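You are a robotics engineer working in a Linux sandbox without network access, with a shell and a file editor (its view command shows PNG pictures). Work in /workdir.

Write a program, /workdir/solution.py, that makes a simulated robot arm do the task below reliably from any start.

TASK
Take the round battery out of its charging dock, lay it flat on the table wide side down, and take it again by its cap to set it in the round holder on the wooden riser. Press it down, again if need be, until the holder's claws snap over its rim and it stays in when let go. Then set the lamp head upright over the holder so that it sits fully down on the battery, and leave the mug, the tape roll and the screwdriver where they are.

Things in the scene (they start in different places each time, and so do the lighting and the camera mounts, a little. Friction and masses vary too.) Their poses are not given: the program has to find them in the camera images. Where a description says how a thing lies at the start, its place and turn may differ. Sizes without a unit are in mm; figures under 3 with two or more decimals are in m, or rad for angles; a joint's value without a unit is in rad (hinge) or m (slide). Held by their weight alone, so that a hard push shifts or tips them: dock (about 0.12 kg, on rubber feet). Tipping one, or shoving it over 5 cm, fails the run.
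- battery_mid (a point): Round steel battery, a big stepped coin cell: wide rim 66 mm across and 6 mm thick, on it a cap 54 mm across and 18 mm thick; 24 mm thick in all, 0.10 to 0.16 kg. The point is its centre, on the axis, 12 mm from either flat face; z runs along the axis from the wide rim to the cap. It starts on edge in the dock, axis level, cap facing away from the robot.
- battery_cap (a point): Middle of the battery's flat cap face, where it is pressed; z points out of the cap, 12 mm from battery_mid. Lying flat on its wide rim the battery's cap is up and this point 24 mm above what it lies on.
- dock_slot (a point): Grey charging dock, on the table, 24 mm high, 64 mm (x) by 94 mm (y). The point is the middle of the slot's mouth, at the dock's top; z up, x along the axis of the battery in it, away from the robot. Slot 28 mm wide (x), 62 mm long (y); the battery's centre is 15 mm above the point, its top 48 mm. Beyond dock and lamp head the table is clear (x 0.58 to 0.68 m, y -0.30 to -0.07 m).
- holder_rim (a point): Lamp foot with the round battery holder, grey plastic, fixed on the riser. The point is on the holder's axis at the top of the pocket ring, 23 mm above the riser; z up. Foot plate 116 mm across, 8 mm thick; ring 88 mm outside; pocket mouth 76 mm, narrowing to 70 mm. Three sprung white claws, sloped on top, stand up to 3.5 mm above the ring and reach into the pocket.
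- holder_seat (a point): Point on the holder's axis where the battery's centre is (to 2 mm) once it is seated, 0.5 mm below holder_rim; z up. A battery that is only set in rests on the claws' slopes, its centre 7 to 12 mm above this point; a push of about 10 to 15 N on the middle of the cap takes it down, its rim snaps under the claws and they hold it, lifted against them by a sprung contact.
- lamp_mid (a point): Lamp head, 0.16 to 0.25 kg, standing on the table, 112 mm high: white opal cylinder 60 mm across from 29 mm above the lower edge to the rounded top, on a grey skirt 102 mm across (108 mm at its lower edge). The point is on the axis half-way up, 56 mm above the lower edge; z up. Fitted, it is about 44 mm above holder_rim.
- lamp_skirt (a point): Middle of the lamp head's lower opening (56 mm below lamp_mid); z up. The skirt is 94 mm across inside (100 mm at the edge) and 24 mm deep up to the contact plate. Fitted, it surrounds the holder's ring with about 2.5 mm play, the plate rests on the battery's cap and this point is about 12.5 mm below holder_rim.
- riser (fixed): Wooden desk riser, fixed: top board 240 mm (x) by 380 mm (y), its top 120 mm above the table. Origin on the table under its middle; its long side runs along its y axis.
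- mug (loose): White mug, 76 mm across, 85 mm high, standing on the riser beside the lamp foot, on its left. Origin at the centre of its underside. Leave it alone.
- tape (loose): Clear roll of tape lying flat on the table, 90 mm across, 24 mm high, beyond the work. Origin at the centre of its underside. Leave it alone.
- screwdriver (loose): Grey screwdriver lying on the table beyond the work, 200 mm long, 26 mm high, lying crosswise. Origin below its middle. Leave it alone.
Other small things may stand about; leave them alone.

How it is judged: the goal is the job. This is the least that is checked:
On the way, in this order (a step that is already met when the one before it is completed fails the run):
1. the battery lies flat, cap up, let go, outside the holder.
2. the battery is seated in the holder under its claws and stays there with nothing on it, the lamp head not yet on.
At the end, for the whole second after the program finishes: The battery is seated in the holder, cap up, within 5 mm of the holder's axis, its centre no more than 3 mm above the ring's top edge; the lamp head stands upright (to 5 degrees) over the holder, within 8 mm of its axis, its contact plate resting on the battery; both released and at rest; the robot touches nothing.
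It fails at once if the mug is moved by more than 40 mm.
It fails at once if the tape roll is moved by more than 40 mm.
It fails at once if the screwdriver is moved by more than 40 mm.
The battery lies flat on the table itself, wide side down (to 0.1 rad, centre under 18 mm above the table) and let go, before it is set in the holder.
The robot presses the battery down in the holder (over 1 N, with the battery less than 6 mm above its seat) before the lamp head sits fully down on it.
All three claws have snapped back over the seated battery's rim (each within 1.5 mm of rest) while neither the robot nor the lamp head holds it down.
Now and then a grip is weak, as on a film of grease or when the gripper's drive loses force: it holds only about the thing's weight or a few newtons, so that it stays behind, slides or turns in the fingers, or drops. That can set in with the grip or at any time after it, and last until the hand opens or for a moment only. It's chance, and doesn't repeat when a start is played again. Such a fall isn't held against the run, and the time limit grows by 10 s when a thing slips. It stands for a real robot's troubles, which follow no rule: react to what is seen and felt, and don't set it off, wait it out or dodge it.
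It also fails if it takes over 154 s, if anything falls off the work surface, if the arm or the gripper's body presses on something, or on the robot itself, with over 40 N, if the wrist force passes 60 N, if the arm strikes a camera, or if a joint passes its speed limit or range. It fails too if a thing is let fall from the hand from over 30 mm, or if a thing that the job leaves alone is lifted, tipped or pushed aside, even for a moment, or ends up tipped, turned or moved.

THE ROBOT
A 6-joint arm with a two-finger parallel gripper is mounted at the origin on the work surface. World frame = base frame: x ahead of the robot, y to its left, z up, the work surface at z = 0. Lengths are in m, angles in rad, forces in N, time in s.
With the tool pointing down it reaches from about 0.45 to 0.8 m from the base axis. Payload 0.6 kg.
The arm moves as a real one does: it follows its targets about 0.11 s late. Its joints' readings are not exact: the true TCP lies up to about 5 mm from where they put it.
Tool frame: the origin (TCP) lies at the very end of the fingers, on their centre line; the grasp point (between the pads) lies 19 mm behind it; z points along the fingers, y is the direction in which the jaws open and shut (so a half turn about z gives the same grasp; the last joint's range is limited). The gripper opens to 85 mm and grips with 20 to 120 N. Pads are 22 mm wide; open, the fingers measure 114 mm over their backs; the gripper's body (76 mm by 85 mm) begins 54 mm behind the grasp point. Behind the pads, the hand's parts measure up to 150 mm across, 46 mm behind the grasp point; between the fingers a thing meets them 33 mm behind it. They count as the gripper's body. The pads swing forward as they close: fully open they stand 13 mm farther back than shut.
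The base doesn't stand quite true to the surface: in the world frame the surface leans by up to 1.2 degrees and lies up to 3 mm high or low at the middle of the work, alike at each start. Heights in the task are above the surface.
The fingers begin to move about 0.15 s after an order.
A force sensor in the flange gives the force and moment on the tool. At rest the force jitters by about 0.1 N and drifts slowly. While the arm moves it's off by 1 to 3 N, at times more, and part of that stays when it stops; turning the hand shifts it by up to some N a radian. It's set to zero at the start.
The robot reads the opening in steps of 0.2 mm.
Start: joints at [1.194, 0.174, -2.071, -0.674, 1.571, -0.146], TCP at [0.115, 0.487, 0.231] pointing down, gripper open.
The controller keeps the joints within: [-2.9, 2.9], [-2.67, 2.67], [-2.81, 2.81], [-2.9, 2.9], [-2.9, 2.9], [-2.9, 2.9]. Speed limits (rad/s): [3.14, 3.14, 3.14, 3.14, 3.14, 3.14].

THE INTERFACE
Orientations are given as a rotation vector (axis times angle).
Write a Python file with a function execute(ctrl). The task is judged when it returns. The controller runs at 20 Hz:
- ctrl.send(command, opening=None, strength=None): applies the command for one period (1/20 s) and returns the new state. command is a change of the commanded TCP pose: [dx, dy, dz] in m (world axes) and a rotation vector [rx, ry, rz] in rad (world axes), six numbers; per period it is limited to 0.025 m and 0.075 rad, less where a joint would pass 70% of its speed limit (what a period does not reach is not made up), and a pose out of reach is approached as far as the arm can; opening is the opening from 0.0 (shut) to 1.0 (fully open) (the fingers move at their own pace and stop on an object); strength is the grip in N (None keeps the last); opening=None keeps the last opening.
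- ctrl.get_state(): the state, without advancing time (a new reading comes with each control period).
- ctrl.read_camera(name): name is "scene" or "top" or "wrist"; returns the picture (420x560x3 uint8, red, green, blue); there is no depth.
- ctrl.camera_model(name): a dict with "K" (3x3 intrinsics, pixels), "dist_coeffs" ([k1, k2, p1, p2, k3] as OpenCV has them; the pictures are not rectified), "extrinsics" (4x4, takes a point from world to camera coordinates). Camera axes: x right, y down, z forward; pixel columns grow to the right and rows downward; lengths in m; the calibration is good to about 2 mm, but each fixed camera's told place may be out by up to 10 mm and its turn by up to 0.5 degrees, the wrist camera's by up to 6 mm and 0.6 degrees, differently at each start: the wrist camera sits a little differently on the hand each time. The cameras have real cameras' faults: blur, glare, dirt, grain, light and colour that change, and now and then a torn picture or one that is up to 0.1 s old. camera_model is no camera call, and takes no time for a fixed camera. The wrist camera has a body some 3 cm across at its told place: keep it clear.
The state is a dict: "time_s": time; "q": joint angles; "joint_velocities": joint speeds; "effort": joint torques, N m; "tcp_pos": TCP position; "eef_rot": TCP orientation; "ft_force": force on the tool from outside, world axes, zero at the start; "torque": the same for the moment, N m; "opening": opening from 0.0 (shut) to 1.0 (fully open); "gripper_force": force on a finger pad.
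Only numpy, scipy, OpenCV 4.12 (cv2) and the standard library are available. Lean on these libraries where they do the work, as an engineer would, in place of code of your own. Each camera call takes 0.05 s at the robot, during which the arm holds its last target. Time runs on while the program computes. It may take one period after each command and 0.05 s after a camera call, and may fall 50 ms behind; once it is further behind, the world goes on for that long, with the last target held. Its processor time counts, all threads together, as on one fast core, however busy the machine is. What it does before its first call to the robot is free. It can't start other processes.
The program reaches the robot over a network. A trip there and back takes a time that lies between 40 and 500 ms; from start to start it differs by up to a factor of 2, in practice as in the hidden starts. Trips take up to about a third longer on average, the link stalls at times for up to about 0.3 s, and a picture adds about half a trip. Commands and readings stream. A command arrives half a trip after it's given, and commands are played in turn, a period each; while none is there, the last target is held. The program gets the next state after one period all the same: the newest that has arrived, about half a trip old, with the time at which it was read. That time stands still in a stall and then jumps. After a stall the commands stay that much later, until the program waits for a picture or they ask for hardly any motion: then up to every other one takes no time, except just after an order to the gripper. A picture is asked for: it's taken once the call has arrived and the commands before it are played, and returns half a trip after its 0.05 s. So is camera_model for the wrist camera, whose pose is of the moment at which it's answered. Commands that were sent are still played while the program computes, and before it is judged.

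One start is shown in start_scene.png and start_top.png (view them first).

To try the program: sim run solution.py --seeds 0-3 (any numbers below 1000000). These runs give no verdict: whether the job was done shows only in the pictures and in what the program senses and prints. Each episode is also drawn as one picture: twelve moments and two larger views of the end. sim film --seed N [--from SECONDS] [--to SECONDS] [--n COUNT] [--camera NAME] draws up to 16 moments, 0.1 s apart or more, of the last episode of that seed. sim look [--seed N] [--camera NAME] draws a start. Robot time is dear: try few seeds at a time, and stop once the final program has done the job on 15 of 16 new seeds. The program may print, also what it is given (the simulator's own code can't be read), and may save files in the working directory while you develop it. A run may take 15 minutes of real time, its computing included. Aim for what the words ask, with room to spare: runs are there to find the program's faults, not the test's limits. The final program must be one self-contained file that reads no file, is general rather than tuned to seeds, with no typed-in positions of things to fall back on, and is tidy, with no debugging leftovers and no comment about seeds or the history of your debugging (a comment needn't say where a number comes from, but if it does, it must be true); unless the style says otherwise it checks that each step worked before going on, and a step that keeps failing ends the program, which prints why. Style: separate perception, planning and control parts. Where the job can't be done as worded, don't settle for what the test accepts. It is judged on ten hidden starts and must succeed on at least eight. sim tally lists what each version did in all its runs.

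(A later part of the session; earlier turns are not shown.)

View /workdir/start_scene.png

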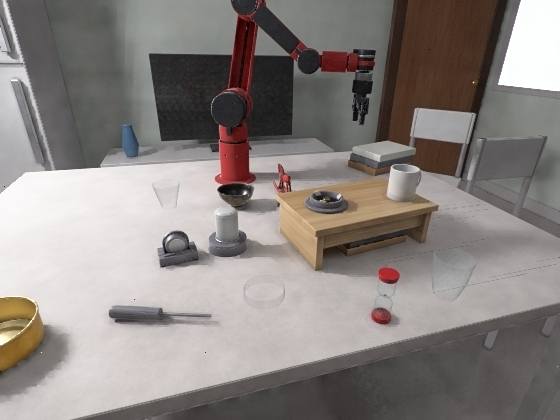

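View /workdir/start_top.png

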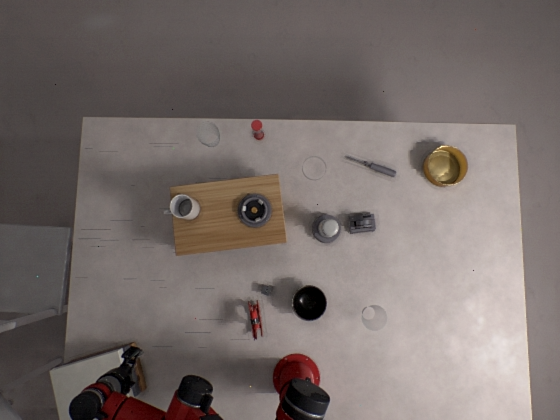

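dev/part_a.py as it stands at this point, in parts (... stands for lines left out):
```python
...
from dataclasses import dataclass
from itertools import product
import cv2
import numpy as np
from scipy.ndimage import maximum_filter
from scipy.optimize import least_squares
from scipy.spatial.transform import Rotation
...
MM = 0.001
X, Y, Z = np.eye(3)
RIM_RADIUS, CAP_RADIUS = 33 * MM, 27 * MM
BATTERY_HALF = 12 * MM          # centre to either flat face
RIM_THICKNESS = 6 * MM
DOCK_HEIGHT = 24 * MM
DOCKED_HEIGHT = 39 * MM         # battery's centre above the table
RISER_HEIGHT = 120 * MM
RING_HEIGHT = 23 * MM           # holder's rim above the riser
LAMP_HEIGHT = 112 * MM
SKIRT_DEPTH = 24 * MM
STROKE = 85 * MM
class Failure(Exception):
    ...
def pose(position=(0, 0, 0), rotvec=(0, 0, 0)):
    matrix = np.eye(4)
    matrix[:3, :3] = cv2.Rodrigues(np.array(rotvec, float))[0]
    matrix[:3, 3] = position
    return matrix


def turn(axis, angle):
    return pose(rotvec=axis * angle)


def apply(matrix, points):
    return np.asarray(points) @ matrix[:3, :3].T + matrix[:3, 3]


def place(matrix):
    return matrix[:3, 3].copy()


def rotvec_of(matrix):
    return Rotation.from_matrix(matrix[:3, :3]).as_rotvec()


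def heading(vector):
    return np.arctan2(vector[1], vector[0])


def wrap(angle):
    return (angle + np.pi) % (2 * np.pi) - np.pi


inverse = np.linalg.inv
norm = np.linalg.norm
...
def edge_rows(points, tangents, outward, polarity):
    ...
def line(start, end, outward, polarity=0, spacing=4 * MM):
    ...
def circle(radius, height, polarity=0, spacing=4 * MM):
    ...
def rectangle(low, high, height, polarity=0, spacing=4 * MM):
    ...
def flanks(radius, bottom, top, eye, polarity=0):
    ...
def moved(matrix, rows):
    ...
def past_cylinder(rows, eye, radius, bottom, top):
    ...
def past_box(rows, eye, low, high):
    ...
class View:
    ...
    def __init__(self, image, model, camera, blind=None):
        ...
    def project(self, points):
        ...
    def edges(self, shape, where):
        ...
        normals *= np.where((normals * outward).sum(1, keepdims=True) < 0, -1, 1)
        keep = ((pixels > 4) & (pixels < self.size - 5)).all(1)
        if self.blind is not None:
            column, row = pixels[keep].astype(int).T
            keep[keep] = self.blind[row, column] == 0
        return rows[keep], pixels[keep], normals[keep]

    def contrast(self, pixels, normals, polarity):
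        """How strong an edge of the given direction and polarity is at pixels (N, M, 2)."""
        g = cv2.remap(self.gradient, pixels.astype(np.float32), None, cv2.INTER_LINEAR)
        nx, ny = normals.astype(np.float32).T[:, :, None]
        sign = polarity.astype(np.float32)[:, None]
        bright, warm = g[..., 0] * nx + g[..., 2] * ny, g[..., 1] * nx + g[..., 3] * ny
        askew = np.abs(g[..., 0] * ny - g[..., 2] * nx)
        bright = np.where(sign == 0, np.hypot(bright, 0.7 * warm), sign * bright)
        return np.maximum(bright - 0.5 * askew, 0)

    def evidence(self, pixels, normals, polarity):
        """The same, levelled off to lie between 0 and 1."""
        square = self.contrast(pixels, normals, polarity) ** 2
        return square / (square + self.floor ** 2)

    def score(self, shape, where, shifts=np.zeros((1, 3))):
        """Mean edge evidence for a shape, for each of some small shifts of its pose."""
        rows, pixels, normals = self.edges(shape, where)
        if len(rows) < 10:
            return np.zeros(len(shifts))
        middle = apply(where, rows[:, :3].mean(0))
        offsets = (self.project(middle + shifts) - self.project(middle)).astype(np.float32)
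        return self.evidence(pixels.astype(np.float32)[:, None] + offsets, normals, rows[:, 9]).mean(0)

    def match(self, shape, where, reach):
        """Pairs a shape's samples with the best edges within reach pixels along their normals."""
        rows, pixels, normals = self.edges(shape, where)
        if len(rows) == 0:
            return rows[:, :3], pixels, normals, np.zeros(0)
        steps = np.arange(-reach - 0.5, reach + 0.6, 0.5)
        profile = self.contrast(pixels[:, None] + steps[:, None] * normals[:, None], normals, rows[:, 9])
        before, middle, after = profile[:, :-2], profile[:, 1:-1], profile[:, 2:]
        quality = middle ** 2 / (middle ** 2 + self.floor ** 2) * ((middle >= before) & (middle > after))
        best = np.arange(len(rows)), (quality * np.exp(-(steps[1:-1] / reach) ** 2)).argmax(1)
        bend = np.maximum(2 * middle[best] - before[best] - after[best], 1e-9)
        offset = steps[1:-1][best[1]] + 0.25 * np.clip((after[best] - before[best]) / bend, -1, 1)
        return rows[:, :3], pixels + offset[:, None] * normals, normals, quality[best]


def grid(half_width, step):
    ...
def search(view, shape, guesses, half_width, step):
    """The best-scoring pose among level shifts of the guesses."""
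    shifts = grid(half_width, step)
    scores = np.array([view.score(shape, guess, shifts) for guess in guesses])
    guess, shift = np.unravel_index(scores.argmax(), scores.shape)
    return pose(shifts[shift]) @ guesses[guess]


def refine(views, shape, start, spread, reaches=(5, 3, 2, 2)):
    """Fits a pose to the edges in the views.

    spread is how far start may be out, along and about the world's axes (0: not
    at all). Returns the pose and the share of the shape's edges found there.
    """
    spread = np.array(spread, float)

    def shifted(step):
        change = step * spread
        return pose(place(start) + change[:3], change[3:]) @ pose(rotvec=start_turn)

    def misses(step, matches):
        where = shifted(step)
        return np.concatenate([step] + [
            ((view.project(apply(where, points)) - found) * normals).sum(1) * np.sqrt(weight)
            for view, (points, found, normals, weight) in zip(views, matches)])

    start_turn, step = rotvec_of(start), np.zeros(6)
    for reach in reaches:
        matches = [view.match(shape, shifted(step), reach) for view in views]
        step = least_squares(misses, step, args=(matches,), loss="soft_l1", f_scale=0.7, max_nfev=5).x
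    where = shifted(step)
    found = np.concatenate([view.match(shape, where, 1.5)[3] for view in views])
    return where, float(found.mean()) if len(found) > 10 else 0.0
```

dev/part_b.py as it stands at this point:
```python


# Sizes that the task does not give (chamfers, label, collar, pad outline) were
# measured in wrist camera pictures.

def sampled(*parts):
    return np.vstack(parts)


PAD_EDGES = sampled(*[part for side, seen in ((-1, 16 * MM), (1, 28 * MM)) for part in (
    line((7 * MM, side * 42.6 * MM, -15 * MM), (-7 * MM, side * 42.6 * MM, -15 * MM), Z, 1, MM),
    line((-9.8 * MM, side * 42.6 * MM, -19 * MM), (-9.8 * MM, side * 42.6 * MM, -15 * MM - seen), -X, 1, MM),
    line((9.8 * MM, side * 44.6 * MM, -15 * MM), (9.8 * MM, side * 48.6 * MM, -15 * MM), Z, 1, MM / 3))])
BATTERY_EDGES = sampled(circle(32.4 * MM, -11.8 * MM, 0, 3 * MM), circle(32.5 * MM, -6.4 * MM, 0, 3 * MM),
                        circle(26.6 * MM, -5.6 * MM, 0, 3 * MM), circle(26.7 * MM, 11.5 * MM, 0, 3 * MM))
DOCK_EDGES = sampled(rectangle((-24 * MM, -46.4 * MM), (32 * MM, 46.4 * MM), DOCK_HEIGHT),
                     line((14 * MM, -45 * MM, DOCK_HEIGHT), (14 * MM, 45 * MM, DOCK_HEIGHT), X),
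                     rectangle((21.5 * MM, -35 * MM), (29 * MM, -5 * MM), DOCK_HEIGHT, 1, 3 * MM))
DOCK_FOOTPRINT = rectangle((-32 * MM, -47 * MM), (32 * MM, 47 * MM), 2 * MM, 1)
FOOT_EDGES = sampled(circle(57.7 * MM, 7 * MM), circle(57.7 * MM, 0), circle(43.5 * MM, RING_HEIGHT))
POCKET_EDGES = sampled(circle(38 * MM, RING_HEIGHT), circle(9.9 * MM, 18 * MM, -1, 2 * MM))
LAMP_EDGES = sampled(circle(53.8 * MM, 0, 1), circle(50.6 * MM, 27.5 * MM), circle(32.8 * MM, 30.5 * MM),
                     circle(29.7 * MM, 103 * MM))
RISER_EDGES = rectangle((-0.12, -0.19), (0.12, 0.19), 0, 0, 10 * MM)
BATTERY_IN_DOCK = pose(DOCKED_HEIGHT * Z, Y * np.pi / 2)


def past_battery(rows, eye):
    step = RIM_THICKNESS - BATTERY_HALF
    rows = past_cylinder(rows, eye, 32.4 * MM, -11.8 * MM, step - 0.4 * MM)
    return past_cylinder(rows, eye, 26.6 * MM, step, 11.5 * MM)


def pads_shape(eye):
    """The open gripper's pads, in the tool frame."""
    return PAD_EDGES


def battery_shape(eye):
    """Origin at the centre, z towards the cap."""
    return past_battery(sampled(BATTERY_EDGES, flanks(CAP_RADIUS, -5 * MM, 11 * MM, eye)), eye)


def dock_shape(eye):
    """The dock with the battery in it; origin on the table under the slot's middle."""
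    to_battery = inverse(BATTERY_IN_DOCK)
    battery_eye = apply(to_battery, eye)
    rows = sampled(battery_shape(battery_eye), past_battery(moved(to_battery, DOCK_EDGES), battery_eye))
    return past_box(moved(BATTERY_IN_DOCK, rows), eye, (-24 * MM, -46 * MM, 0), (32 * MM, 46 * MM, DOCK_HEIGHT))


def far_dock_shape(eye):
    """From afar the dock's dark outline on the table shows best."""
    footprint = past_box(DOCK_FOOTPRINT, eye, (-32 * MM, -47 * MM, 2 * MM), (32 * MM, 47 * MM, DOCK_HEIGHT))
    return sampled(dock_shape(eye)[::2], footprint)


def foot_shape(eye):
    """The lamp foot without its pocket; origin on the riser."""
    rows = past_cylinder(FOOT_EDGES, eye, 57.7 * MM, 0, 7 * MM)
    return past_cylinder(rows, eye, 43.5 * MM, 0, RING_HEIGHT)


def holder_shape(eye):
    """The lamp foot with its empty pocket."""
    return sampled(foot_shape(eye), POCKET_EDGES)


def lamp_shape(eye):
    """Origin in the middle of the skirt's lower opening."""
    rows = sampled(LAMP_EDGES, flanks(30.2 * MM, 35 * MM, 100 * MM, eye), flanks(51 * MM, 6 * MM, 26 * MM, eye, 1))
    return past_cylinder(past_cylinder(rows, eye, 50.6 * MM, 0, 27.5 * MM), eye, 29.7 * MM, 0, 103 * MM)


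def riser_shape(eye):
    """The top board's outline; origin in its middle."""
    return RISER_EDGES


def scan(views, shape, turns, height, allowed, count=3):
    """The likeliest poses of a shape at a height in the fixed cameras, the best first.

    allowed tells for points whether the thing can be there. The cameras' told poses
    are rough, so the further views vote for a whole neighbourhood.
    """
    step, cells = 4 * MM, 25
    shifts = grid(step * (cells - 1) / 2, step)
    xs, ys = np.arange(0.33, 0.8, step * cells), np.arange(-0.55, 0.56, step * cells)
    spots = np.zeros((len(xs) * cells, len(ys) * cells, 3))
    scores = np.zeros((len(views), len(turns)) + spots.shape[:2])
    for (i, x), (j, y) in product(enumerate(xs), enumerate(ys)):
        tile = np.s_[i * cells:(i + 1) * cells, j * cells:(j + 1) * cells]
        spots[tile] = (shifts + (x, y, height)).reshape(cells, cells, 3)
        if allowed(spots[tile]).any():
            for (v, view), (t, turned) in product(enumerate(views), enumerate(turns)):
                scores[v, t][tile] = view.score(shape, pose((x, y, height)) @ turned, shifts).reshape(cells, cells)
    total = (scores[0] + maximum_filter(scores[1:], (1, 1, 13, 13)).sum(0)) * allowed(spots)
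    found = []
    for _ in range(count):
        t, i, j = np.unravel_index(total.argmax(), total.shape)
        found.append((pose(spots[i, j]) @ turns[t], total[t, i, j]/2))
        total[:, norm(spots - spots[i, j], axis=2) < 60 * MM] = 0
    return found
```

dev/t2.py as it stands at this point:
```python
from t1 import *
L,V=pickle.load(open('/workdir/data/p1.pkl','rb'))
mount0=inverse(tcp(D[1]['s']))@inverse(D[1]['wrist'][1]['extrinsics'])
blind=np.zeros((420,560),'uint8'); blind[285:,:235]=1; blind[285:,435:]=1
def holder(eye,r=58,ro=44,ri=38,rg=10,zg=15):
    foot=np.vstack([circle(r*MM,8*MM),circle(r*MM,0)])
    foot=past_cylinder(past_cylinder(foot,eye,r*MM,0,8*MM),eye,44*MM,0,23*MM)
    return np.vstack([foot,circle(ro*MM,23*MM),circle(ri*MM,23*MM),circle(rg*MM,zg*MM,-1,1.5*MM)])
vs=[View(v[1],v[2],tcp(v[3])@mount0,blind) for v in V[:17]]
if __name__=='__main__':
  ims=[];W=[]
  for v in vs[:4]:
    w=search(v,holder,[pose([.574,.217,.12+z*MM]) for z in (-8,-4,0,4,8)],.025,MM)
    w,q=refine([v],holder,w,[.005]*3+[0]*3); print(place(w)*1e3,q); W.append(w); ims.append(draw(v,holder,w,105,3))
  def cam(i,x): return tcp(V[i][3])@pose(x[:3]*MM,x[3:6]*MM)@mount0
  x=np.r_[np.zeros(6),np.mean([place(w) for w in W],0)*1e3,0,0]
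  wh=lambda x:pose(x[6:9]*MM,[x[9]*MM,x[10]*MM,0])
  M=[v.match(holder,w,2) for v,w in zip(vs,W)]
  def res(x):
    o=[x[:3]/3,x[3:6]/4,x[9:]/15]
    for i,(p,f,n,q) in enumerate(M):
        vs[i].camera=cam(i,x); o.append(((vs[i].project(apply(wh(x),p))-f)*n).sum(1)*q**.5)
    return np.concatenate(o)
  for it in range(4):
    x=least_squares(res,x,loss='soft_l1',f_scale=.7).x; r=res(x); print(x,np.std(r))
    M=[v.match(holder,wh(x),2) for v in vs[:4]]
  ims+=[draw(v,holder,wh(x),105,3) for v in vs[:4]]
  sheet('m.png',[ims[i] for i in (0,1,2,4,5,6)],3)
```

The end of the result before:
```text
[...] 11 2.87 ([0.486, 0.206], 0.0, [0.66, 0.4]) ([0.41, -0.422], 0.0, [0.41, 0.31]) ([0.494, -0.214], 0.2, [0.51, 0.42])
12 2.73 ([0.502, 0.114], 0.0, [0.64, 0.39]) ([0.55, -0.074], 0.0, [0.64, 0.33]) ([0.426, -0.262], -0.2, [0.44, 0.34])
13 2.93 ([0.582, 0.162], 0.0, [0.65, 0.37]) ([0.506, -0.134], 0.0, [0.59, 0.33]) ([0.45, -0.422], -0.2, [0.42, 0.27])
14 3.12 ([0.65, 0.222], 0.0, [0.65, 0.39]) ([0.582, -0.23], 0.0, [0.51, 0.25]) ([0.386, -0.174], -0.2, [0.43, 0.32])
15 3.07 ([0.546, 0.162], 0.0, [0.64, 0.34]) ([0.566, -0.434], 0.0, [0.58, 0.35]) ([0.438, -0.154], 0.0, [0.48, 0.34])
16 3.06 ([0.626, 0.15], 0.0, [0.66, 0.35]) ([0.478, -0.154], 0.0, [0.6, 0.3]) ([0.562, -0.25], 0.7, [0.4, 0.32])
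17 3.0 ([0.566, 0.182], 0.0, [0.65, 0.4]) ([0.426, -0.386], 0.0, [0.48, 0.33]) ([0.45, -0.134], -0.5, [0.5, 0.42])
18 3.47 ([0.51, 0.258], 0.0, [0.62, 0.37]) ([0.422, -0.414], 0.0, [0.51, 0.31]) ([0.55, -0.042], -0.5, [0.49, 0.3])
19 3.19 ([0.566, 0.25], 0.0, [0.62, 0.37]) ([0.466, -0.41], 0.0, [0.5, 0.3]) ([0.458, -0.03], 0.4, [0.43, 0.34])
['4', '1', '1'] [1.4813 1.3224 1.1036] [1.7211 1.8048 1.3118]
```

```bash
cd /workdir; python3 - <<'E'
s=open('dev/part_a.py').read()
i=s.index('    def contrast(');j=s.index('    def score(')
s=s[:i]+'''    def contrast(self, pixels, normals, polarity):
        """The gradient across and along edges of the given normals and polarity, at pixels (N, M, 2)."""
        g = cv2.remap(self.gradient, pixels.astype(np.float32), None, cv2.INTER_LINEAR)
        nx, ny = normals.astype(np.float32).T[:, :, None]
        sign = polarity.astype(np.float32)[:, None]
        bright, warm = g[..., 0] * nx + g[..., 2] * ny, g[..., 1] * nx + g[..., 3] * ny
        across = np.where(sign == 0, np.sqrt(bright ** 2 + 0.5 * warm ** 2), np.maximum(sign * bright, 0))
        return across, np.abs(g[..., 0] * ny - g[..., 2] * nx)

    def evidence(self, across, along, strictness=1):
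        """From 0 to 1, how clearly gradients stand out from the grain and point the right way."""
        return across ** 2 / (across ** 2 + strictness ** 2 * (4 * along ** 2 + self.floor ** 2))

'''+s[j:]
s=s.replace('''        return self.evidence(pixels.astype(np.float32)[:, None] + offsets, normals, rows[:, 9]).mean(0)''','''        gradients = self.contrast(pixels.astype(np.float32)[:, None] + offsets, normals, rows[:, 9])
        return self.evidence(*gradients, strictness=2).mean(0)''')
s=s.replace('''        profile = self.contrast(pixels''','''        profile, along = self.contrast(pixels''')
s=s.replace('''middle ** 2 / (middle ** 2 + self.floor ** 2) * ((''','''self.evidence(middle, along[:, 1:-1]) * ((''')
i=s.index('def grid(');j=s.index('def refine(')
s=s[:i]+'''def grid(half_width, step, axes=(X, Y)):
    ticks = np.arange(-half_width, half_width + step / 2, step)
    return np.stack(np.meshgrid(ticks, ticks, indexing="ij"), -1).reshape(-1, 2) @ np.array(axes)


def search(view, shape, guesses, shifts):
    """The best-scoring pose among shifts of the guesses."""
    scores = np.array([view.score(shape, guess, shifts) for guess in guesses])
    guess, shift = np.unravel_index(scores.argmax(), scores.shape)
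    return pose(shifts[shift]) @ guesses[guess]


'''+s[j:]
s=s.replace('''def turn(axis''','''def raised(matrix, height):
    return pose(height * Z) @ matrix


def turn(axis''')
s=s.replace('''def place(matrix):''','''def pad_setback(width):
    """How far the pads' tips stand behind the TCP; they swing on links of 57 mm."""
    return 57 * MM * (0.9947 - np.sqrt(1 - (width / (114 * MM) - 0.103) ** 2))


def place(matrix):''')
s=s.replace('''def wrap(angle)''','''def tilt(matrix):
    """Angle between a pose's z axis and straight up."""
    return np.arccos(np.clip(matrix[2, 2], -1, 1))


def wrap(angle)''')
open('dev/part_a.py','w').write(s)
s=open('dev/part_b.py').read()
s=s.replace("found.append((pose(spots[i, j]) @ turns[t], total[t, i, j]/2))","found.append(pose(spots[i, j]) @ turns[t])")
s=s.replace('''def sampled(*parts):
    return np.vstack(parts)

''','''def sampled(*parts):
    return np.vstack(parts)

''')
s+='''

def within_reach(points):
    return np.abs(norm(points[..., :2], axis=-1) - 0.6) < 0.22


def survey(views):
    """Rough poses from the fixed cameras: the riser's, and candidates for holder, lamp head and dock."""
    holders = scan(views, holder_shape, [pose()], RISER_HEIGHT, within_reach)
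    guesses = [holders[0] @ turn(Z, angle) @ pose(0.06 * Y) for angle in np.arange(-0.5, 0.51, 0.03)]
    riser = search(views[0], riser_shape, guesses, grid(0.09, 4 * MM))

    def beside_riser(points):
        local = apply(inverse(riser), points)
        return within_reach(points) & (np.abs(local[..., :2]) > (0.14, 0.21)).any(-1) & (local[..., 1] < 0)

    lamps = scan(views, lamp_shape, [pose()], 0, beside_riser)
    docks = scan(views, far_dock_shape, [turn(Z, angle) for angle in np.arange(-0.9, 0.91, 0.3)], 0,
                 lambda points: beside_riser(points) & (norm(points - place(lamps[0]), axis=-1) > 0.08))
    return riser, holders, lamps, docks


def calibrate_mount(view):
    """The wrist camera's true pose on the hand, from a tool-frame view of the open pads."""
    guesses = [pose(depth * MM * Z) for depth in range(-8, 9, 2)]
    seen = search(view, pads_shape, guesses, grid(9 * MM, 0.6 * MM))
    seen, quality = refine([view], pads_shape, seen, [5 * MM] * 3 + [0.001, 0.001, 0.002])
    return inverse(seen) @ view.camera, quality


def finger_mask(mount, K, size, width):
    """The pixels of a rectified wrist picture that the fingers hide."""
    mask = np.zeros(size, np.uint8)
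    half, tip = width / 2, -pad_setback(width)
    boxes = (((-12 * MM, 12 * MM), (half - MM, half + 9 * MM), (tip, tip - 45 * MM)),
             ((-10 * MM, 10 * MM), (half, half + 17 * MM), (tip - 10 * MM, tip - 45 * MM)),
             ((-20 * MM, 20 * MM), (half - 8 * MM, half + 35 * MM), (tip - 40 * MM, tip - 75 * MM)))
    for box, side in product(boxes, (-1, 1)):
        corners = apply(inverse(mount), np.array(list(product(*box))) * (1, side, 1))
        pixels = corners[:, :2] / corners[:, 2:] * K.diagonal()[:2] + K[:2, 2]
        cv2.fillConvexPoly(mask, cv2.convexHull(pixels.astype(np.int32)), 1)
    return cv2.dilate(mask, np.ones((5, 5), np.uint8))


def locate(view, shape, guess, half_width, turns=(0,), heights=(-6 * MM, 0, 6 * MM)):
    """Finds a thing that stands on a level surface near a guess. Returns its pose and the fit's quality."""
    guesses = [raised(guess, height) @ turn(Z, angle) for height in heights for angle in turns]
    rough = search(view, shape, guesses, grid(half_width, 2 * MM))
    yaw_spread = 0.1 * (len(turns) > 1)
    guesses = [raised(rough, height * MM) @ turn(Z, angle)
               for height in (-4, 0, 4) for angle in {-0.4 * yaw_spread, 0, 0.4 * yaw_spread}]
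    rough = search(view, shape, guesses, grid(6 * MM, 0.75 * MM))
    return refine([view], shape, rough, [5 * MM] * 3 + [0, 0, yaw_spread], (3, 2, 2))


def locate_in_hand(view, shape, expected, pivot, swing, slide):
    """Finds a held thing in a tool-frame view; it may have swung about the jaws' axis and slid between them."""
    swings = [pose(pivot) @ turn(Y, angle) @ pose(-pivot) @ expected for angle in np.arange(-swing, swing + 0.01, 0.1)]
    rough = search(view, shape, swings, grid(slide, 1.5 * MM, (X, Z)))
    return refine([view], shape, rough, [5 * MM, MM, 5 * MM, 0.01, 0.05, 0.01])
'''
open('dev/part_b.py','w').write(s)
E
cat > dev/part_c.py <<'E'


# ================================================================ planning

# Link lengths, fitted to the robot's own joint and TCP readings.
SHOULDER_HEIGHT, SIDE_OFFSET, UPPER_ARM, FOREARM, WRIST_LINK, HAND_LINK = 0.2916, 0.0724, 0.3564, 0.2867, 0.2091, 0.2325
JOINT_LOW = np.array([-2.7, -2.5, -2.62, -2.7, 0.3, -2.75])
JOINT_HIGH = np.array([2.7, 2.5, -0.3, 2.7, 2.75, 2.75])
CLEAR_AREA = (0.58, 0.68), (-0.30, -0.07)   # free table, as the task states it
APPROACH = 45 * MM                           # last straight stretch to a grasp
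GRASP_WIDTH = 76 * MM                        # opening on the way to the battery's cap
CAP_GRIP_DEPTH = 13 * MM                     # how much of the cap the pads cover from above
LAMP_GRIP_DEPTH = 38 * MM


def hand_pose(position, yaw, pitch=0.0):
    """Fingers down, the camera's side towards yaw; pitch swings the wrist to that side."""
    return pose(position) @ turn(Z, yaw) @ turn(Y, pitch) @ turn(X, np.pi)


def backed(hand, distance):
    return hand @ pose(-distance * Z)


def solve_arm(hands):
    """Joint angles for hand poses (N, 4, 4), with the places of joints 5 and 4 and joint 4's axis."""
    tool_x, tool_y, tool_z, tcp = hands[:, :3].transpose(2, 0, 1)
    fifth = tcp - HAND_LINK * tool_z
    q1 = np.arctan2(fifth[:, 1], fifth[:, 0]) - np.arcsin(np.minimum(SIDE_OFFSET / norm(fifth[:, :2], axis=1), 1))
    ahead = np.stack([np.cos(q1), np.sin(q1), 0 * q1], 1)
    axis = np.cross(Z, ahead)
    link = np.cross(tool_z, axis)
    link /= norm(link, axis=1, keepdims=True) + 1e-9
    fourth = fifth - WRIST_LINK * link
    out, up = (fourth * ahead).sum(1), fourth[:, 2] - SHOULDER_HEIGHT
    bend = np.arccos(np.clip((out ** 2 + up ** 2 - UPPER_ARM ** 2 - FOREARM ** 2) / (2 * UPPER_ARM * FOREARM), -1, 1))
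    q2 = np.arctan2(out, up) - np.arctan2(FOREARM * np.sin(bend), UPPER_ARM + FOREARM * np.cos(bend))
    q4 = wrap(np.arctan2((link * ahead).sum(1), link[:, 2]) - q2 - bend)
    q5 = np.arccos(np.clip(-(tool_z * axis).sum(1), -1, 1))
    q6 = np.arctan2(-(link * tool_y).sum(1), (link * tool_x).sum(1))
    return np.stack([q1, q2, -bend, q4, q5, q6], 1), fifth, fourth, axis


def hand_balls(width):
    """Balls (x, y, z, radius) that cover the hand, its camera and the wrist, in the tool frame."""
    half, tip = width / 2 / MM, -pad_setback(width) / MM
    balls = [(0, 0, z, 48) for z in (-115, -150, -190, -232)] + [(77, -20, -142, 28), (50, -10, -150, 24)]
    for side in (-1, 1):
        balls += [(0, side * (half + 4), tip - 11, 12), (0, side * (half + 6), tip - 30, 15),
                  (0, side * (half + 13), tip - 52, 21), (0, side * 35, -88, 27), (side * 20, 0, -88, 20)]
    return np.array(balls) * MM


def ring_of_balls(where, ring, height, radius):
    centres = apply(where, circle(ring, height, spacing=ring * 0.75)[:, :3])
    return np.column_stack([centres, np.full(len(centres), radius)])


def battery_balls(in_hand):
    return ring_of_balls(in_hand, 21 * MM, 0, 14 * MM)


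def lamp_balls(in_hand):
    return ring_of_balls(in_hand, 40 * MM, 14 * MM, 16 * MM)


def solid_distance(excess):
    """Signed distance to a solid, from how far points lie beyond its faces."""
    return norm(np.maximum(excess, 0), axis=-1) + np.minimum(excess.max(-1), 0)


def box_distance(points, where, half_x, half_y, bottom, top):
    local = apply(inverse(where), points) - (bottom + top) / 2 * Z
    return solid_distance(np.abs(local) - (half_x, half_y, (top - bottom) / 2))


def post_distance(points, where, radius, top):
    local = points - place(where)
    return solid_distance(np.stack([norm(local[..., :2], axis=-1) - radius, local[..., 2] - top], -1))


@dataclass
class World:
    """What the arm has to keep clear of."""
    riser: np.ndarray
    holder: np.ndarray
    lamp: np.ndarray
    dock: np.ndarray

    @property
    def table(self):
        return self.dock[2, 3]

    def distance(self, points, ignore=()):
        floor = pose(self.table * Z)
        left_of_holder = pose(place(self.holder) - place(self.riser)) @ self.riser @ pose(0.22 * Y)
        solids = {
            "table": lambda: points[..., 2] - self.table,
            "riser": lambda: box_distance(points, self.riser, 0.13, 0.2, -0.2, 5 * MM),
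            "holder": lambda: post_distance(points, self.holder, 50 * MM, 40 * MM),
            "mug": lambda: box_distance(points, left_of_holder, 0.16, 0.11, -0.2, 90 * MM),
            "dock": lambda: box_distance(points, self.dock, 32 * MM, 47 * MM, -0.1, DOCK_HEIGHT),
            "lamp": lambda: np.minimum(post_distance(points, self.lamp, 54 * MM, 30 * MM),
                                       post_distance(points, self.lamp, 30 * MM, LAMP_HEIGHT)),
            # Small things may stand near the base and beyond the work.
            "near things": lambda: post_distance(points, floor, 0.31, 0.11),
            "far things": lambda: box_distance(points, pose(X) @ floor, 0.29, 1, -0.1, 30 * MM)}
        return np.min([distance() for name, distance in solids.items() if name not in ignore], axis=0)

    def clearance(self, hands, width=STROKE, load=None, ignore=()):
        """For each hand pose, the least gap of hand, wrist and load to anything; -1 where out of reach."""
        hands = np.array(hands)
        joints, fifth, fourth, axis = solve_arm(hands)
        balls = hand_balls(width) if load is None else np.vstack([hand_balls(width), load])
        centres = balls[:, :3] @ hands[:, :3, :3].transpose(0, 2, 1) + hands[:, None, :3, 3]
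        wrist = [fifth + share * (fourth - fifth) for share in (-0.05, 0.25, 0.5, 0.75)]
        wrist += [fourth + offset * axis for offset in (0.04, -0.02, -0.085)]
        radii = np.array([50, 50, 50, 50, 60, 60, 60]) * MM
        gaps = np.minimum((self.distance(centres, ignore) - balls[:, 3]).min(1),
                          (self.distance(np.stack(wrist, 1)) - radii).min(1))
        return np.where(((joints > JOINT_LOW) & (joints < JOINT_HIGH)).all(1), gaps, -1)


def between(start, end, shares):
    """Poses at shares of the straight way from start to end."""
    hands = np.tile(np.eye(4), (len(shares), 1, 1))
    rotations = Rotation.from_rotvec(np.outer(shares, rotvec_of(end @ inverse(start))))
    hands[:, :3, :3] = rotations.as_matrix() @ start[:3, :3]
    hands[:, :3, 3] = place(start) + np.outer(shares, place(end) - place(start))
    return hands


def plan_route(world, start, goal, width=STROKE, load=None, margin=20 * MM):
    """Waypoints to a goal by the lowest way that keeps the margin, or as much of it as the ends have."""
    wanted = min(margin, world.clearance([start, goal], width, load).min() - MM)
    best_gap, best = -np.inf, None
    for height in np.arange(min(start[2, 3], goal[2, 3]), 0.42, 0.02):
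        over_start, over_goal = (raised(hand, max(height - hand[2, 3], 0)) for hand in (start, goal))
        middles = [between(over_start, over_goal, [0.5])[0]]
        middles.append(pose(place(middles[0])) @ hand_pose((0, 0, 0), heading(place(middles[0]))))
        for middle in middles:
            route = [start, over_start, middle, over_goal, goal]
            hands = np.vstack([between(a, b, np.linspace(0, 1, 12)) for a, b in zip(route, route[1:])])
            if np.abs(np.diff(solve_arm(hands)[0], axis=0)).max() > 1:
                continue
            gap = world.clearance(hands, width, load).min()
            if gap >= max(wanted, 0):
                return route[1:]
            if gap > best_gap:
                best_gap, best = gap, route[1:]
    if best_gap < -10 * MM:
        raise Failure("there is no clear way for the hand")
    return best


def best_of(candidates, gaps, costs, what, enough=25 * MM):
    """The candidate with enough clearance (or else the most) and the least cost, a cost of 1 being worth 5 mm."""
    index = np.argmax(np.minimum(gaps, enough) - 5 * MM * np.array(costs))
    if gaps[index] < -3 * MM:
        raise Failure(f"the hand has no room to {what}")
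    return candidates[index]


def plan_from_above(world, position, width, ignore, what, yaw=None, load=None):
    """A fingers-down pose at a position, turned as near to yaw (by default: outwards) as room allows."""
    yaw = heading(position) if yaw is None else yaw
    offsets = np.arange(-2.6, 2.61, 0.13)
    hands = [hand_pose(position, yaw + offset) for offset in offsets]
    gaps = world.clearance(hands, width, load, ("table", *ignore))
    return best_of(hands, gaps, np.abs(offsets), what)


def plan_look(world, point, distance, yaw):
    """A fingers-down pose from which the wrist camera sees a point mid-picture, above the fingers."""
    for extra in np.arange(0, 0.2, 0.02):
        hand = hand_pose(point + (distance + extra) * Z, yaw) @ pose((-20 * MM, 10 * MM, 0))
        if world.clearance([hand])[0] > 15 * MM:
            return hand
    raise Failure("the wrist camera has no place to look from")


def dock_grasp(dock, pitch):
    """Jaws across the docked battery's cap, their tips clear of its rim and of the dock."""
    tips = (-3 * MM + 11 * MM * np.cos(pitch), 0, DOCK_HEIGHT + 4 * MM + 11 * MM * np.sin(pitch))
    return dock @ hand_pose(tips, 0, pitch) @ pose(pad_setback(2 * CAP_RADIUS) * Z)


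def plan_lay_down(world, in_hand, start, leans=(0, 0.15)):
    """Where on the clear table, and from which side, to lay the held battery flat.

    Leaning leaves the battery's far edge to touch first, for more room under the hand.
    Returns the hand's pose, the battery's, the clearance and the cost.
    """
    (x0, x1), (y0, y1) = CLEAR_AREA
    spots = np.array(list(product(np.linspace(x0 + 0.02, x1 - 0.03, 3), np.linspace(y0 + 0.02, y1 - 0.02, 5),
                                  [world.table + BATTERY_HALF])))
    room = world.distance(spots + 0.05 * Z, ("table", "far things")) - 0.06
    room = np.minimum(room, world.distance(spots, ("table", "far things")) - RIM_RADIUS)
    towards_hand = heading(place(inverse(in_hand) @ pose(-HAND_LINK * Z)))
    hands, batteries, costs, rooms = [], [], [], []
    for lean, yaw in product(leans, np.arange(-np.pi, np.pi, np.pi / 8)):
        lying = pose(RIM_RADIUS * np.sin(lean) * Z, yaw * Z) @ turn(Y, -lean) @ turn(Z, -towards_hand)
        held = lying @ inverse(in_hand)
        angle = norm(rotvec_of(held @ inverse(start)))
        for spot, spot_room in zip(spots, room):
            shift = np.eye(4)
            shift[:3, 3] = spot
            hands.append(shift @ held)
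            batteries.append(shift @ lying)
            costs.append(0.5 * angle + 3 * norm(spot - place(start)) + 8 * abs(lean))
            rooms.append(spot_room)
    hands = np.array(hands)
    gaps = np.min([world.clearance(hands, GRASP_WIDTH, ignore=("table",)),
                   world.clearance(hands @ pose(-APPROACH * Z), GRASP_WIDTH),
                   world.clearance(hands, GRASP_WIDTH) + 15 * MM, rooms], axis=0)
    index = best_of(np.arange(len(hands)), gaps, costs, "lay the battery down")
    return hands[index], batteries[index], gaps[index], costs[index]


def plan_dock_pitch(world):
    """How to share the battery's quarter turn between the hand's slant at the dock and at the table."""
    pitches, gaps, costs = [], [], []
    for pitch in np.radians([10, 17, 24, 31, 38, 45, 52]):
        grasp = dock_grasp(world.dock, pitch)
        way = [grasp, backed(grasp, APPROACH), raised(grasp, 30 * MM)]
        gap = world.clearance(way, GRASP_WIDTH, ignore=("dock", "table")).min()
        try:
            _, _, lay_gap, cost = plan_lay_down(world, inverse(grasp) @ world.dock @ BATTERY_IN_DOCK, grasp)
        except Failure:
            continue
        pitches.append(pitch)
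        gaps.append(min(gap, lay_gap))
        costs.append(cost + 2 * abs(pitch - np.radians(42)))
    if not pitches:
        raise Failure("the hand has no room to lay the battery down")
    return best_of(pitches, np.array(gaps), costs, "take the battery from the dock")
E
cat > dev/part_d.py <<'E'


# ================================================================= control

PERIOD = 0.05
FAST, CARRY, SLOW = 0.35, 0.22, 0.06         # TCP speeds


class Slipped(Exception):
    """The thing in the hand has been lost."""


class Arm:
    """Streams hand motions, works the gripper, feels for contact and takes pictures."""

    def __init__(self, ctrl):
        self.ctrl = ctrl
        self.state = ctrl.get_state()
        self.target = self.hand
        self.held_width = None

    @property
    def hand(self):
        return pose(self.state["tcp_pos"], self.state["eef_rot"])

    @property
    def width(self):
        return self.state["opening"] * STROKE

    def step(self, target=None, **gripper):
        target = self.target if target is None else target
        change = np.concatenate([place(target) - place(self.target), rotvec_of(target @ inverse(self.target))])
        self.state, self.target = self.ctrl.send(change, **gripper), target
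        if self.held_width is not None and self.width < self.held_width - 15 * MM:
            self.held_width = None
            raise Slipped

    def wait(self, seconds):
        for _ in range(round(seconds / PERIOD)):
            self.step()

    def follow(self, waypoints, speed=FAST):
        """Moves through the waypoints in straight lines with rounded corners."""
        corners = [self.target, *waypoints]
        legs = [np.concatenate([place(b) - place(a), rotvec_of(b @ inverse(a))]) for a, b in zip(corners, corners[1:])]
        lengths = np.array([max(norm(leg[:3]) / speed, norm(leg[3:]) / min(5 * speed, 1.2), 1e-6) for leg in legs])
        window = np.hanning(12 if speed > SLOW else 7)[1:-1]
        times = PERIOD * np.arange(1 - len(window), lengths.sum() / PERIOD + len(window) + 1)
        shares = np.clip((times - (np.cumsum(lengths) - lengths)[:, None]) / lengths[:, None], 0, 1)
        shares = np.array([np.convolve(share, window / window.sum(), "valid") for share in shares])
        for progress in shares.T[1:]:
            rotation = pose(rotvec=rotvec_of(corners[0]))
            for share, leg in zip(progress, legs):
                rotation = pose(rotvec=share * leg[3:]) @ rotation
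            self.step(pose(place(corners[0]) + progress @ np.array(legs)[:, :3]) @ rotation)

    def settle(self):
        """Waits until the readings show the hand at rest at its target."""
        for _ in range(40):
            if (norm(place(self.hand) - place(self.target)) < 0.6 * MM
                    and np.abs(self.state["joint_velocities"]).max() < 0.01):
                return
            self.step()

    def picture(self, camera):
        """A picture with the hand at rest; the readings are then up to date, and the target is reset to them."""
        image = self.ctrl.read_camera(camera)
        self.state = self.ctrl.get_state()
        return image

    def still_picture(self):
        self.wait(0.35)
        image = self.picture("wrist")
        self.target = self.hand
        return image

    def order_width(self, width, strength=None):
        self.step(opening=width / STROKE, strength=strength)

    def set_width(self, width):
        self.held_width = None
        self.order_width(width)
        for _ in range(50):
            if abs(self.width - width) < 1.5 * MM:
                return
            self.step()
        raise Failure("the gripper does not reach its opening")

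    def grip(self, strength):
        """Closes the jaws until they stop, and returns how far apart they are."""
        start, widths = self.width, []
        self.order_width(0, strength)
        while len(widths) < 60:
            self.step()
            widths.append((self.state["time_s"], self.width))
            recent = [width for time, width in widths if time > widths[-1][0] - 0.25]
            if self.width < start - 2 * MM and len(recent) > 3 and np.ptp(recent) < 0.5 * MM:
                break
        return self.width

    def push_down(self, floor, force, lead=1.8 * MM):
        """Lowers the hand until it meets a force or the floor height. Returns the last height and force read.

        The arm is stiff and its readings are late, so the target never runs more than
        lead ahead of the height last read: that bounds the force whatever the link does.
        """
        self.settle()
        forces = []
        for _ in range(4):
            self.step()
            forces.append(self.state["ft_force"])
        zero, deadline = np.mean(forces, 0), self.state["time_s"] + 15
        while True:
            height, felt = self.state["tcp_pos"][2], self.state["ft_force"] - zero
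            if felt[2] > force or norm(felt) > force + 10 or height < floor or self.state["time_s"] > deadline:
                break
            goal = max(height - lead - max(felt[2], 0) * 0.06 * MM, floor - lead)
            self.step(raised(self.target, np.clip(goal - self.target[2, 3], -0.3 * MM, 0)))
        self.step(raised(self.target, height - self.target[2, 3]))
        return height, felt


# ===================================================================== job

GOOD_FIT = 0.5
TRIES = 4


class Job:
    """The steps of the task, each checked before the next."""

    def __init__(self, ctrl):
        self.arm = Arm(ctrl)
        self.models = {name: ctrl.camera_model(name) for name in ("top", "scene", "wrist")}
        self.mount = inverse(self.arm.hand) @ inverse(self.models["wrist"]["extrinsics"])
        self.world = None

    def report(self, text):
        print(f"{self.arm.state['time_s']:6.1f} s  {text}")

    def fixed_views(self):
        return [View(self.arm.picture(name), self.models[name], inverse(self.models[name]["extrinsics"]))
                for name in ("top", "scene")]

    def wrist_view(self, tool_frame=False):
        image, model = self.arm.still_picture(), self.models["wrist"]
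        blind = finger_mask(self.mount, np.array(model["K"]), image.shape[:2], self.arm.width)
        return View(image, model, self.mount if tool_frame else self.arm.hand @ self.mount, blind)

    def go(self, goal, load=None):
        width = STROKE if load is None else self.arm.width
        self.arm.follow(plan_route(self.world, self.arm.target, goal, width, load), FAST if load is None else CARRY)

    def look_at(self, point, distance, yaw=None):
        self.go(plan_look(self.world, point, distance, heading(point) if yaw is None else yaw))
        return self.wrist_view()

    def confirm(self, name, candidates, shape, height, distance, turns=(0,)):
        """The pose of the first candidate that the wrist camera bears out."""
        for guess in (*candidates, candidates[0]):
            view = self.look_at(place(guess) + height * Z, distance)
            found, quality = locate(view, shape, guess, 46 * MM, turns)
            self.report(f"{name} at {np.round(place(found), 4)}, fit {quality:.2f}")
            if quality > GOOD_FIT:
                return found, view
        raise Failure(f"the {name} is not to be seen")

    def find_things(self):
        riser, holders, lamps, docks = survey(self.fixed_views())
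        self.world = world = World(riser, holders[0], lamps[0], docks[0])
        self.arm.follow([raised(self.arm.target, 60 * MM)])
        for _ in range(TRIES):
            mount, quality = calibrate_mount(View(self.arm.still_picture(), self.models["wrist"], self.mount))
            if quality > 0.7:
                break
        else:
            raise Failure("the wrist camera does not see the fingers")
        self.report(f"mount {(place(mount)-place(self.mount))*1e3} {quality:.2f}")
        self.mount = mount
        self.arm.order_width(STROKE)
        world.holder, self.holder_view = self.confirm("holder", holders, holder_shape, RING_HEIGHT, 0.06)
        world.lamp, _ = self.confirm("lamp head", lamps, lamp_shape, LAMP_HEIGHT, 0.06)
        world.dock, self.dock_view = self.confirm("dock", docks, dock_shape, DOCK_HEIGHT, 0.12, np.arange(-0.48, 0.5, 0.12))

    def take(self, grasp, width, strength):
        self.arm.follow([grasp], SLOW)
        self.arm.wait(0.1)
        found = self.arm.grip(strength)
        self.report(f"gripped {found*1e3:.1f} F {self.arm.state['gripper_force']:.0f} {self.arm.state['ft_force']}")
        if abs(found - width) > 3 * MM:
            raise Failure("grip")
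        self.arm.held_width = found

    def in_hand(self, shape, expected, pivot, swing, slide):
        found, quality = locate_in_hand(self.wrist_view(tool_frame=True), shape, expected, pivot, swing, slide)
        self.report(f"in hand: shift {(place(found)-place(expected))*1e3} turn {rotvec_of(found@inverse(expected))} fit {quality:.2f}")
        return found

    def run(self):
        arm = self.arm
        self.find_things()
        world = self.world
        pitch = plan_dock_pitch(world)
        arm.order_width(GRASP_WIDTH)
        self.go(backed(dock_grasp(world.dock, pitch), APPROACH))
        view = self.wrist_view()
        d1, q1 = locate(view, dock_shape, world.dock, 6 * MM, (-0.02, 0, 0.02), (0,))
        world.dock, quality = refine([self.dock_view, view], dock_shape, world.dock, [5 * MM] * 3 + [0, 0, 0.05])
        self.report(f"pitch {np.degrees(pitch):.0f} dock {place(world.dock)*1e3} {quality:.2f} yaw {heading(world.dock[:,0]):.3f}; alone {place(d1)*1e3} {q1:.2f}")
        grasp = dock_grasp(world.dock, pitch)
        held = inverse(grasp) @ world.dock @ BATTERY_IN_DOCK
        hand, battery, gap, _ = plan_lay_down(world, held, grasp)
        self.report(f"lay {place(battery)} tilt {tilt(battery):.2f} gap {gap:.3f} q {solve_arm(hand[None])[0]}")
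        self.take(grasp, 2 * CAP_RADIUS, 80)
        arm.follow([raised(grasp, 32 * MM)], SLOW)
        self.go(raised(hand, 25 * MM), battery_balls(held))
        self.in_hand(battery_shape, held, -10 * MM * Z, 1.5, 12 * MM)
        arm.follow([raised(hand, 6 * MM)], SLOW)
        height, felt = arm.push_down(hand[2, 3] - 8 * MM, 2.5)
        self.report(f"table touch {(height-hand[2,3])*1e3:.1f} {felt}")
        arm.set_width(GRASP_WIDTH)
        arm.follow([raised(backed(arm.target, APPROACH), 10 * MM)], CARRY)

        battery = pose(place(battery))
        battery[2, 3] = world.table + BATTERY_HALF
        grasp = plan_from_above(world, place(battery), GRASP_WIDTH, ("far things",), "take the battery")
        yaw = heading(grasp[:, 0])
        view = self.look_at(place(battery), 0.07, yaw)
        battery, quality = locate(view, battery_shape, battery, 20 * MM)
        self.report(f"battery {place(battery)*1e3} {quality:.2f}")
        grasp = hand_pose(place(battery) + (BATTERY_HALF - CAP_GRIP_DEPTH - pad_setback(2 * CAP_RADIUS)) * Z, yaw)
        arm.follow([backed(grasp, 30 * MM)], CARRY)
        self.take(grasp, 2 * CAP_RADIUS, 60)
        held = inverse(grasp) @ battery
        arm.follow([raised(grasp, 25 * MM)], CARRY)
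        seat = place(world.holder) + (RING_HEIGHT - 0.5 * MM) * Z
        hand = hand_pose(seat, heading(place(world.holder))) @ pose(-place(held))
        self.go(raised(hand, 40 * MM), battery_balls(held))
        self.in_hand(battery_shape, held, -10 * MM * Z, 0.6, 12 * MM)
        arm.follow([raised(hand, 15 * MM)], SLOW)
        height, felt = arm.push_down(hand[2, 3] + 5 * MM, 2.5)
        self.report(f"holder touch {(height-hand[2,3])*1e3:.1f} {felt}")
        arm.set_width(70 * MM)
        top = hand_pose(seat + BATTERY_HALF * Z, heading(place(world.holder)))
        arm.follow([raised(top, 25 * MM)], CARRY)
        view = self.look_at(seat, 0.06)
        self.report(f"set in {(place(locate(view, battery_shape, pose(seat+8*MM*Z), 6 * MM)[0])-seat)*1e3}")
        arm.set_width(0)
        arm.follow([raised(top, 25 * MM)], CARRY)
        arm.follow([raised(top, height - hand[2, 3] + 3 * MM)], SLOW)
        height, felt = arm.push_down(top[2, 3] - 6 * MM, 22)
        self.report(f"pressed {(height-top[2,3])*1e3:.1f} {felt}")
        arm.follow([raised(top, 12 * MM)], 0.01)
        arm.order_width(STROKE)
        view = self.look_at(seat, 0.06)
        self.report(f"seated {(place(locate(view, battery_shape, pose(seat), 6 * MM)[0])-seat)*1e3}")

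        spot = place(world.lamp) + (LAMP_HEIGHT - LAMP_GRIP_DEPTH - pad_setback(60 * MM)) * Z
        yaw = heading(plan_from_above(world, spot, STROKE, ("lamp",), "take the lamp head")[:, 0])
        view = self.look_at(place(world.lamp) + LAMP_HEIGHT * Z, 0.04, yaw)
        world.lamp, quality = locate(view, lamp_shape, world.lamp, 10 * MM)
        self.report(f"lamp {place(world.lamp)*1e3} {quality:.2f}")
        grasp = hand_pose(place(world.lamp) + (LAMP_HEIGHT - LAMP_GRIP_DEPTH - pad_setback(60 * MM)) * Z, yaw)
        arm.follow([backed(grasp, APPROACH)], CARRY)
        self.take(grasp, 60 * MM, 60)
        held = inverse(grasp) @ world.lamp
        world.lamp = pose(-Z)
        arm.follow([raised(grasp, 25 * MM)], CARRY)
        hand = hand_pose(seat - 12 * MM * Z, heading(place(world.holder))) @ pose(-place(held))
        self.go(raised(hand, 50 * MM), lamp_balls(held))
        self.in_hand(lamp_shape, held, -20 * MM * Z, 0.3, 20 * MM)
        arm.follow([raised(hand, 19 * MM)], SLOW)
        height, felt = arm.push_down(hand[2, 3] - 6 * MM, 4)
        self.report(f"lamp touch {(height-hand[2,3])*1e3:.1f} {felt}")
        arm.set_width(STROKE)
        arm.follow([backed(arm.target, 50 * MM)], CARRY)
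        view = self.look_at(seat + 0.1 * Z, 0.04)
        found, quality = locate(view, lamp_shape, pose(seat - 12 * MM * Z), 14 * MM)
        self.report(f"fitted {(place(found)-seat)*1e3} {quality:.2f}")


def execute(ctrl):
    try:
        Job(ctrl).run()
    except Failure as failure:
        print(f"Stopped: {failure}.")
E
cat > dev/rec_tail.py <<'E'


_execute = execute
def execute(ctrl):
    import pickle, time, traceback
    np.set_printoptions(precision=3, suppress=True, linewidth=160)
    L, V, F = [], [], []
    class P:
        def send(s, c, **k):
            st = ctrl.send(c, **k); L.append(dict(st, cmd=c, k=k)); return st
        def get_state(s): return ctrl.get_state()
        def camera_model(s, n): return ctrl.camera_model(n)
        def read_camera(s, n):
            im = ctrl.read_camera(n); V.append((n, im, ctrl.get_state())); return im
    g = globals(); _refine = refine; _init = View.__init__
    def init(self, image, model, camera, blind=None):
        _init(self, image, model, camera, blind); self.args = (image, model, camera, blind); self.t = L[-1]['time_s'] if L else 0
    View.__init__ = init
    def rf(views, shape, *a, **k):
        r = _refine(views, shape, *a, **k); F.append((views[-1].t, views[-1].args, shape.__name__, r)); return r
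    g['refine'] = rf
    try: _execute(P())
    except BaseException: traceback.print_exc(file=__import__('sys').stdout)
    finally:
        g['refine'] = _refine; View.__init__ = _init
        name = '/workdir/data/r%d.pkl' % (time.time() * 1000 % 1e9); print(name)
        pickle.dump((L, V, F), open(name, 'wb'))
E
cat > dev/build.sh <<'E'
cd /workdir; cat dev/part_[abcd].py > solution.py; cat solution.py dev/rec_tail.py > dev/rec.py
E
sh dev/build.sh; cat > dev/t7.py <<'E'
import sys; sys.path.insert(0,'/workdir')
from solution import *
import pickle,time
np.set_printoptions(precision=2,suppress=True,linewidth=160)
L,V=pickle.load(open('/workdir/data/p1.pkl','rb'))
print(abs(solve_arm(np.array([pose(s['tcp_pos'],s['eef_rot']) for s in L]))[0]-[s['q'] for s in L]).max())
W=[]
for s in range(20):
    d=pickle.load(open(f'/workdir/data/s{s}.pkl','rb'))
    vs=[View(*d[n],inverse(d[n][1]['extrinsics'])) for n in('top','scene')]
    t=time.process_time(); r,h,l,k=survey(vs); w=World(r,h[0],l[0],k[0]); W.append((r,h[0],l[0],k[0])); t1=time.process_time()
    try:
        p=plan_dock_pitch(w); g=dock_grasp(w.dock,p); held=inverse(g)@w.dock@BATTERY_IN_DOCK
        hand,b,gap,c=plan_lay_down(w,held,g); t2=time.process_time()
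        R=plan_route(w,raised(g,.032),raised(hand,.025),.054,battery_balls(held))
        print(s,place(w.dock)[:2],place(w.lamp)[:2],round(np.degrees(p)),w.clearance([g,backed(g,APPROACH)],GRASP_WIDTH,ignore=('dock','table'))*1e3,place(b)[:2],round(tilt(b),2),round(gap*1e3),solve_arm(hand[None])[0][0],[round(float(x[2,3]),2) for x in R],np.array([t1-t,t2-t1,time.process_time()-t2]))
    except Failure as e: print(s,place(w.dock),place(w.lamp),e)
pickle.dump(W,open('/workdir/data/worlds.pkl','wb'))
E
OMP_NUM_THREADS=1 python3 dev/t7.py
```

```text
0.0008922706084661669
0 [ 0.49 -0.23] [ 0.43 -0.06] 45 [48.76 57.35] [ 0.62 -0.23] 0.0 29 [-0.71  1.15 -1.71 -1.36  2.35 -1.46] [0.08, 0.08, 0.08, 0.04] [2.74 0.24 0.01]
1 [ 0.48 -0.15] [ 0.36 -0.24] 45 [58.33 61.9 ] [ 0.62 -0.14] 0.0 32 [-0.58  1.02 -1.7  -0.96  2.34 -1.83] [0.07, 0.06, 0.06, 0.04] [2.71 0.24 0.01]
2 [ 0.51 -0.29] [ 0.47 -0.02] 45 [43.47 55.72] [ 0.62 -0.23] 0.0 26 [-0.71  1.15 -1.71 -1.36  2.35 -1.46] [0.08, 0.08, 0.08, 0.04] [2.82 0.25 0.01]
3 [ 0.41 -0.09] [ 0.51 -0.25] 45 [46.14 29.24] [ 0.6  -0.09] 0.0 27 [-0.5   0.94 -1.57 -0.49  2.24 -2.23] [0.08, 0.08, 0.08, 0.04] [2.73 0.24 0.01]
4 [ 0.51 -0.11] [ 0.48 -0.33] 45 [38.   54.06] [ 0.62 -0.14] 0.0 25 [-0.58  1.02 -1.7  -0.96  2.34 -1.83] [0.07, 0.06, 0.06, 0.04] [2.97 0.25 0.01]
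5 [ 0.55 -0.36] [ 0.41 -0.15] 45 [24.98 52.9 ] [ 0.62 -0.23] 0.0 31 [-0.7   1.04 -1.47 -0.65  2.31 -1.99] [0.08, 0.08, 0.08, 0.04] [2.61 0.24 0.01]
6 [ 0.4  -0.25] [ 0.54 -0.03] 45 [83.9  91.13] [ 0.6  -0.23] 0.0 32 [-0.74  1.12 -1.8  -1.4   2.35 -1.5 ] [0.07, 0.06, 0.06, 0.04] [2.93 0.25 0.01]
7 [ 0.41 -0.22] [ 0.56 -0.41] 45 [113.18 109.52] [ 0.6  -0.23] 0.0 32 [-0.74  1.12 -1.8  -1.4   2.35 -1.5 ] [0.07, 0.06, 0.06, 0.04] [2.94 0.25 0.01]
8 [ 0.45 -0.09] [ 0.58 -0.42] 45 [86.12 79.77] [ 0.6  -0.09] 0.0 32 [-0.54  1.   -1.87 -1.15  2.35 -1.77] [0.07, 0.06, 0.06, 0.04] [2.94 0.25 0.01]
9 [ 0.37 -0.18] [ 0.53 -0.21] 17 [12.99 47.38] [ 0.62 -0.28] 0.0 17 [-0.82  1.29 -0.78  0.44  2.63 -2.57] [0.16, 0.16, 0.16, 0.04] [2.5  0.24 0.03]
10 [ 0.39 -0.17] [ 0.42 -0.39] 45 [107.01 122.75] [ 0.6  -0.23] 0.0 32 [-0.74  1.12 -1.8  -1.4   2.35 -1.5 ] [0.07, 0.06, 0.06, 0.04] [2.61 0.24 0.01]
11 [ 0.49 -0.21] [ 0.41 -0.42] 45 [59.09 62.95] [ 0.62 -0.28] 0.0 25 [-0.77  1.14 -1.61 -1.2   2.36 -1.54] [0.08, 0.08, 0.08, 0.04] [2.53 0.23 0.01]
12 [ 0.41 -0.25] [ 0.55 -0.07] 45 [89.29 94.13] [ 0.6  -0.23] 0.0 32 [-0.74  1.12 -1.8  -1.4   2.35 -1.5 ] [0.07, 0.06, 0.06, 0.04] [2.51 0.24 0.01]
13 [ 0.45 -0.43] [ 0.51 -0.13] 45 [82.52 77.17] [ 0.6  -0.28] 0.0 32 [-0.79  1.11 -1.7  -1.23  2.36 -1.58] [0.08, 0.08, 0.08, 0.04] [2.53 0.25 0.01]
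14 [ 0.39 -0.17] [ 0.58 -0.23] 31 [ 4.15 12.37] [ 0.6  -0.09] 0.15 22 [-0.06  1.09 -1.07  0.09  0.96  2.52] [0.07, 0.07, 0.07, 0.05] [2.77 0.24 0.01]
15 [ 0.43 -0.16] [ 0.57 -0.43] 45 [100.75  90.95] [ 0.6  -0.23] 0.0 32 [-0.74  1.12 -1.8  -1.4   2.35 -1.5 ] [0.07, 0.06, 0.06, 0.04] [2.84 0.25 0.01]
16 [ 0.57 -0.25] [ 0.48 -0.15] 45 [27.42 52.9 ] [ 0.62 -0.09] 0.0 24 [-0.52  1.03 -1.78 -1.11  2.35 -1.74] [0.08, 0.08, 0.08, 0.04] [2.71 0.24 0.01]
17 [ 0.43 -0.13] [ 0.42 -0.39] 45 [105.48  95.81] [ 0.6  -0.23] 0.0 32 [-0.74  1.12 -1.8  -1.4   2.35 -1.5 ] [0.07, 0.06, 0.06, 0.04] [2.79 0.25 0.01]
18 [ 0.55 -0.05] [ 0.42 -0.41] 38 [38.96 73.76] [ 0.6  -0.18] 0.0 31 [-0.69  1.   -1.65 -0.71  2.42 -2.04] [0.06, 0.06, 0.06, 0.04] [2.85 0.25 0.01]
19 [ 0.47 -0.03] [ 0.47 -0.41] 31 [26.96 24.08] [ 0.6  -0.09] 0.0 30 [-0.59  1.03 -1.82 -0.96  2.57 -1.94] [0.06, 0.06, 0.06, 0.04] [2.71 0.25 0.01]
```

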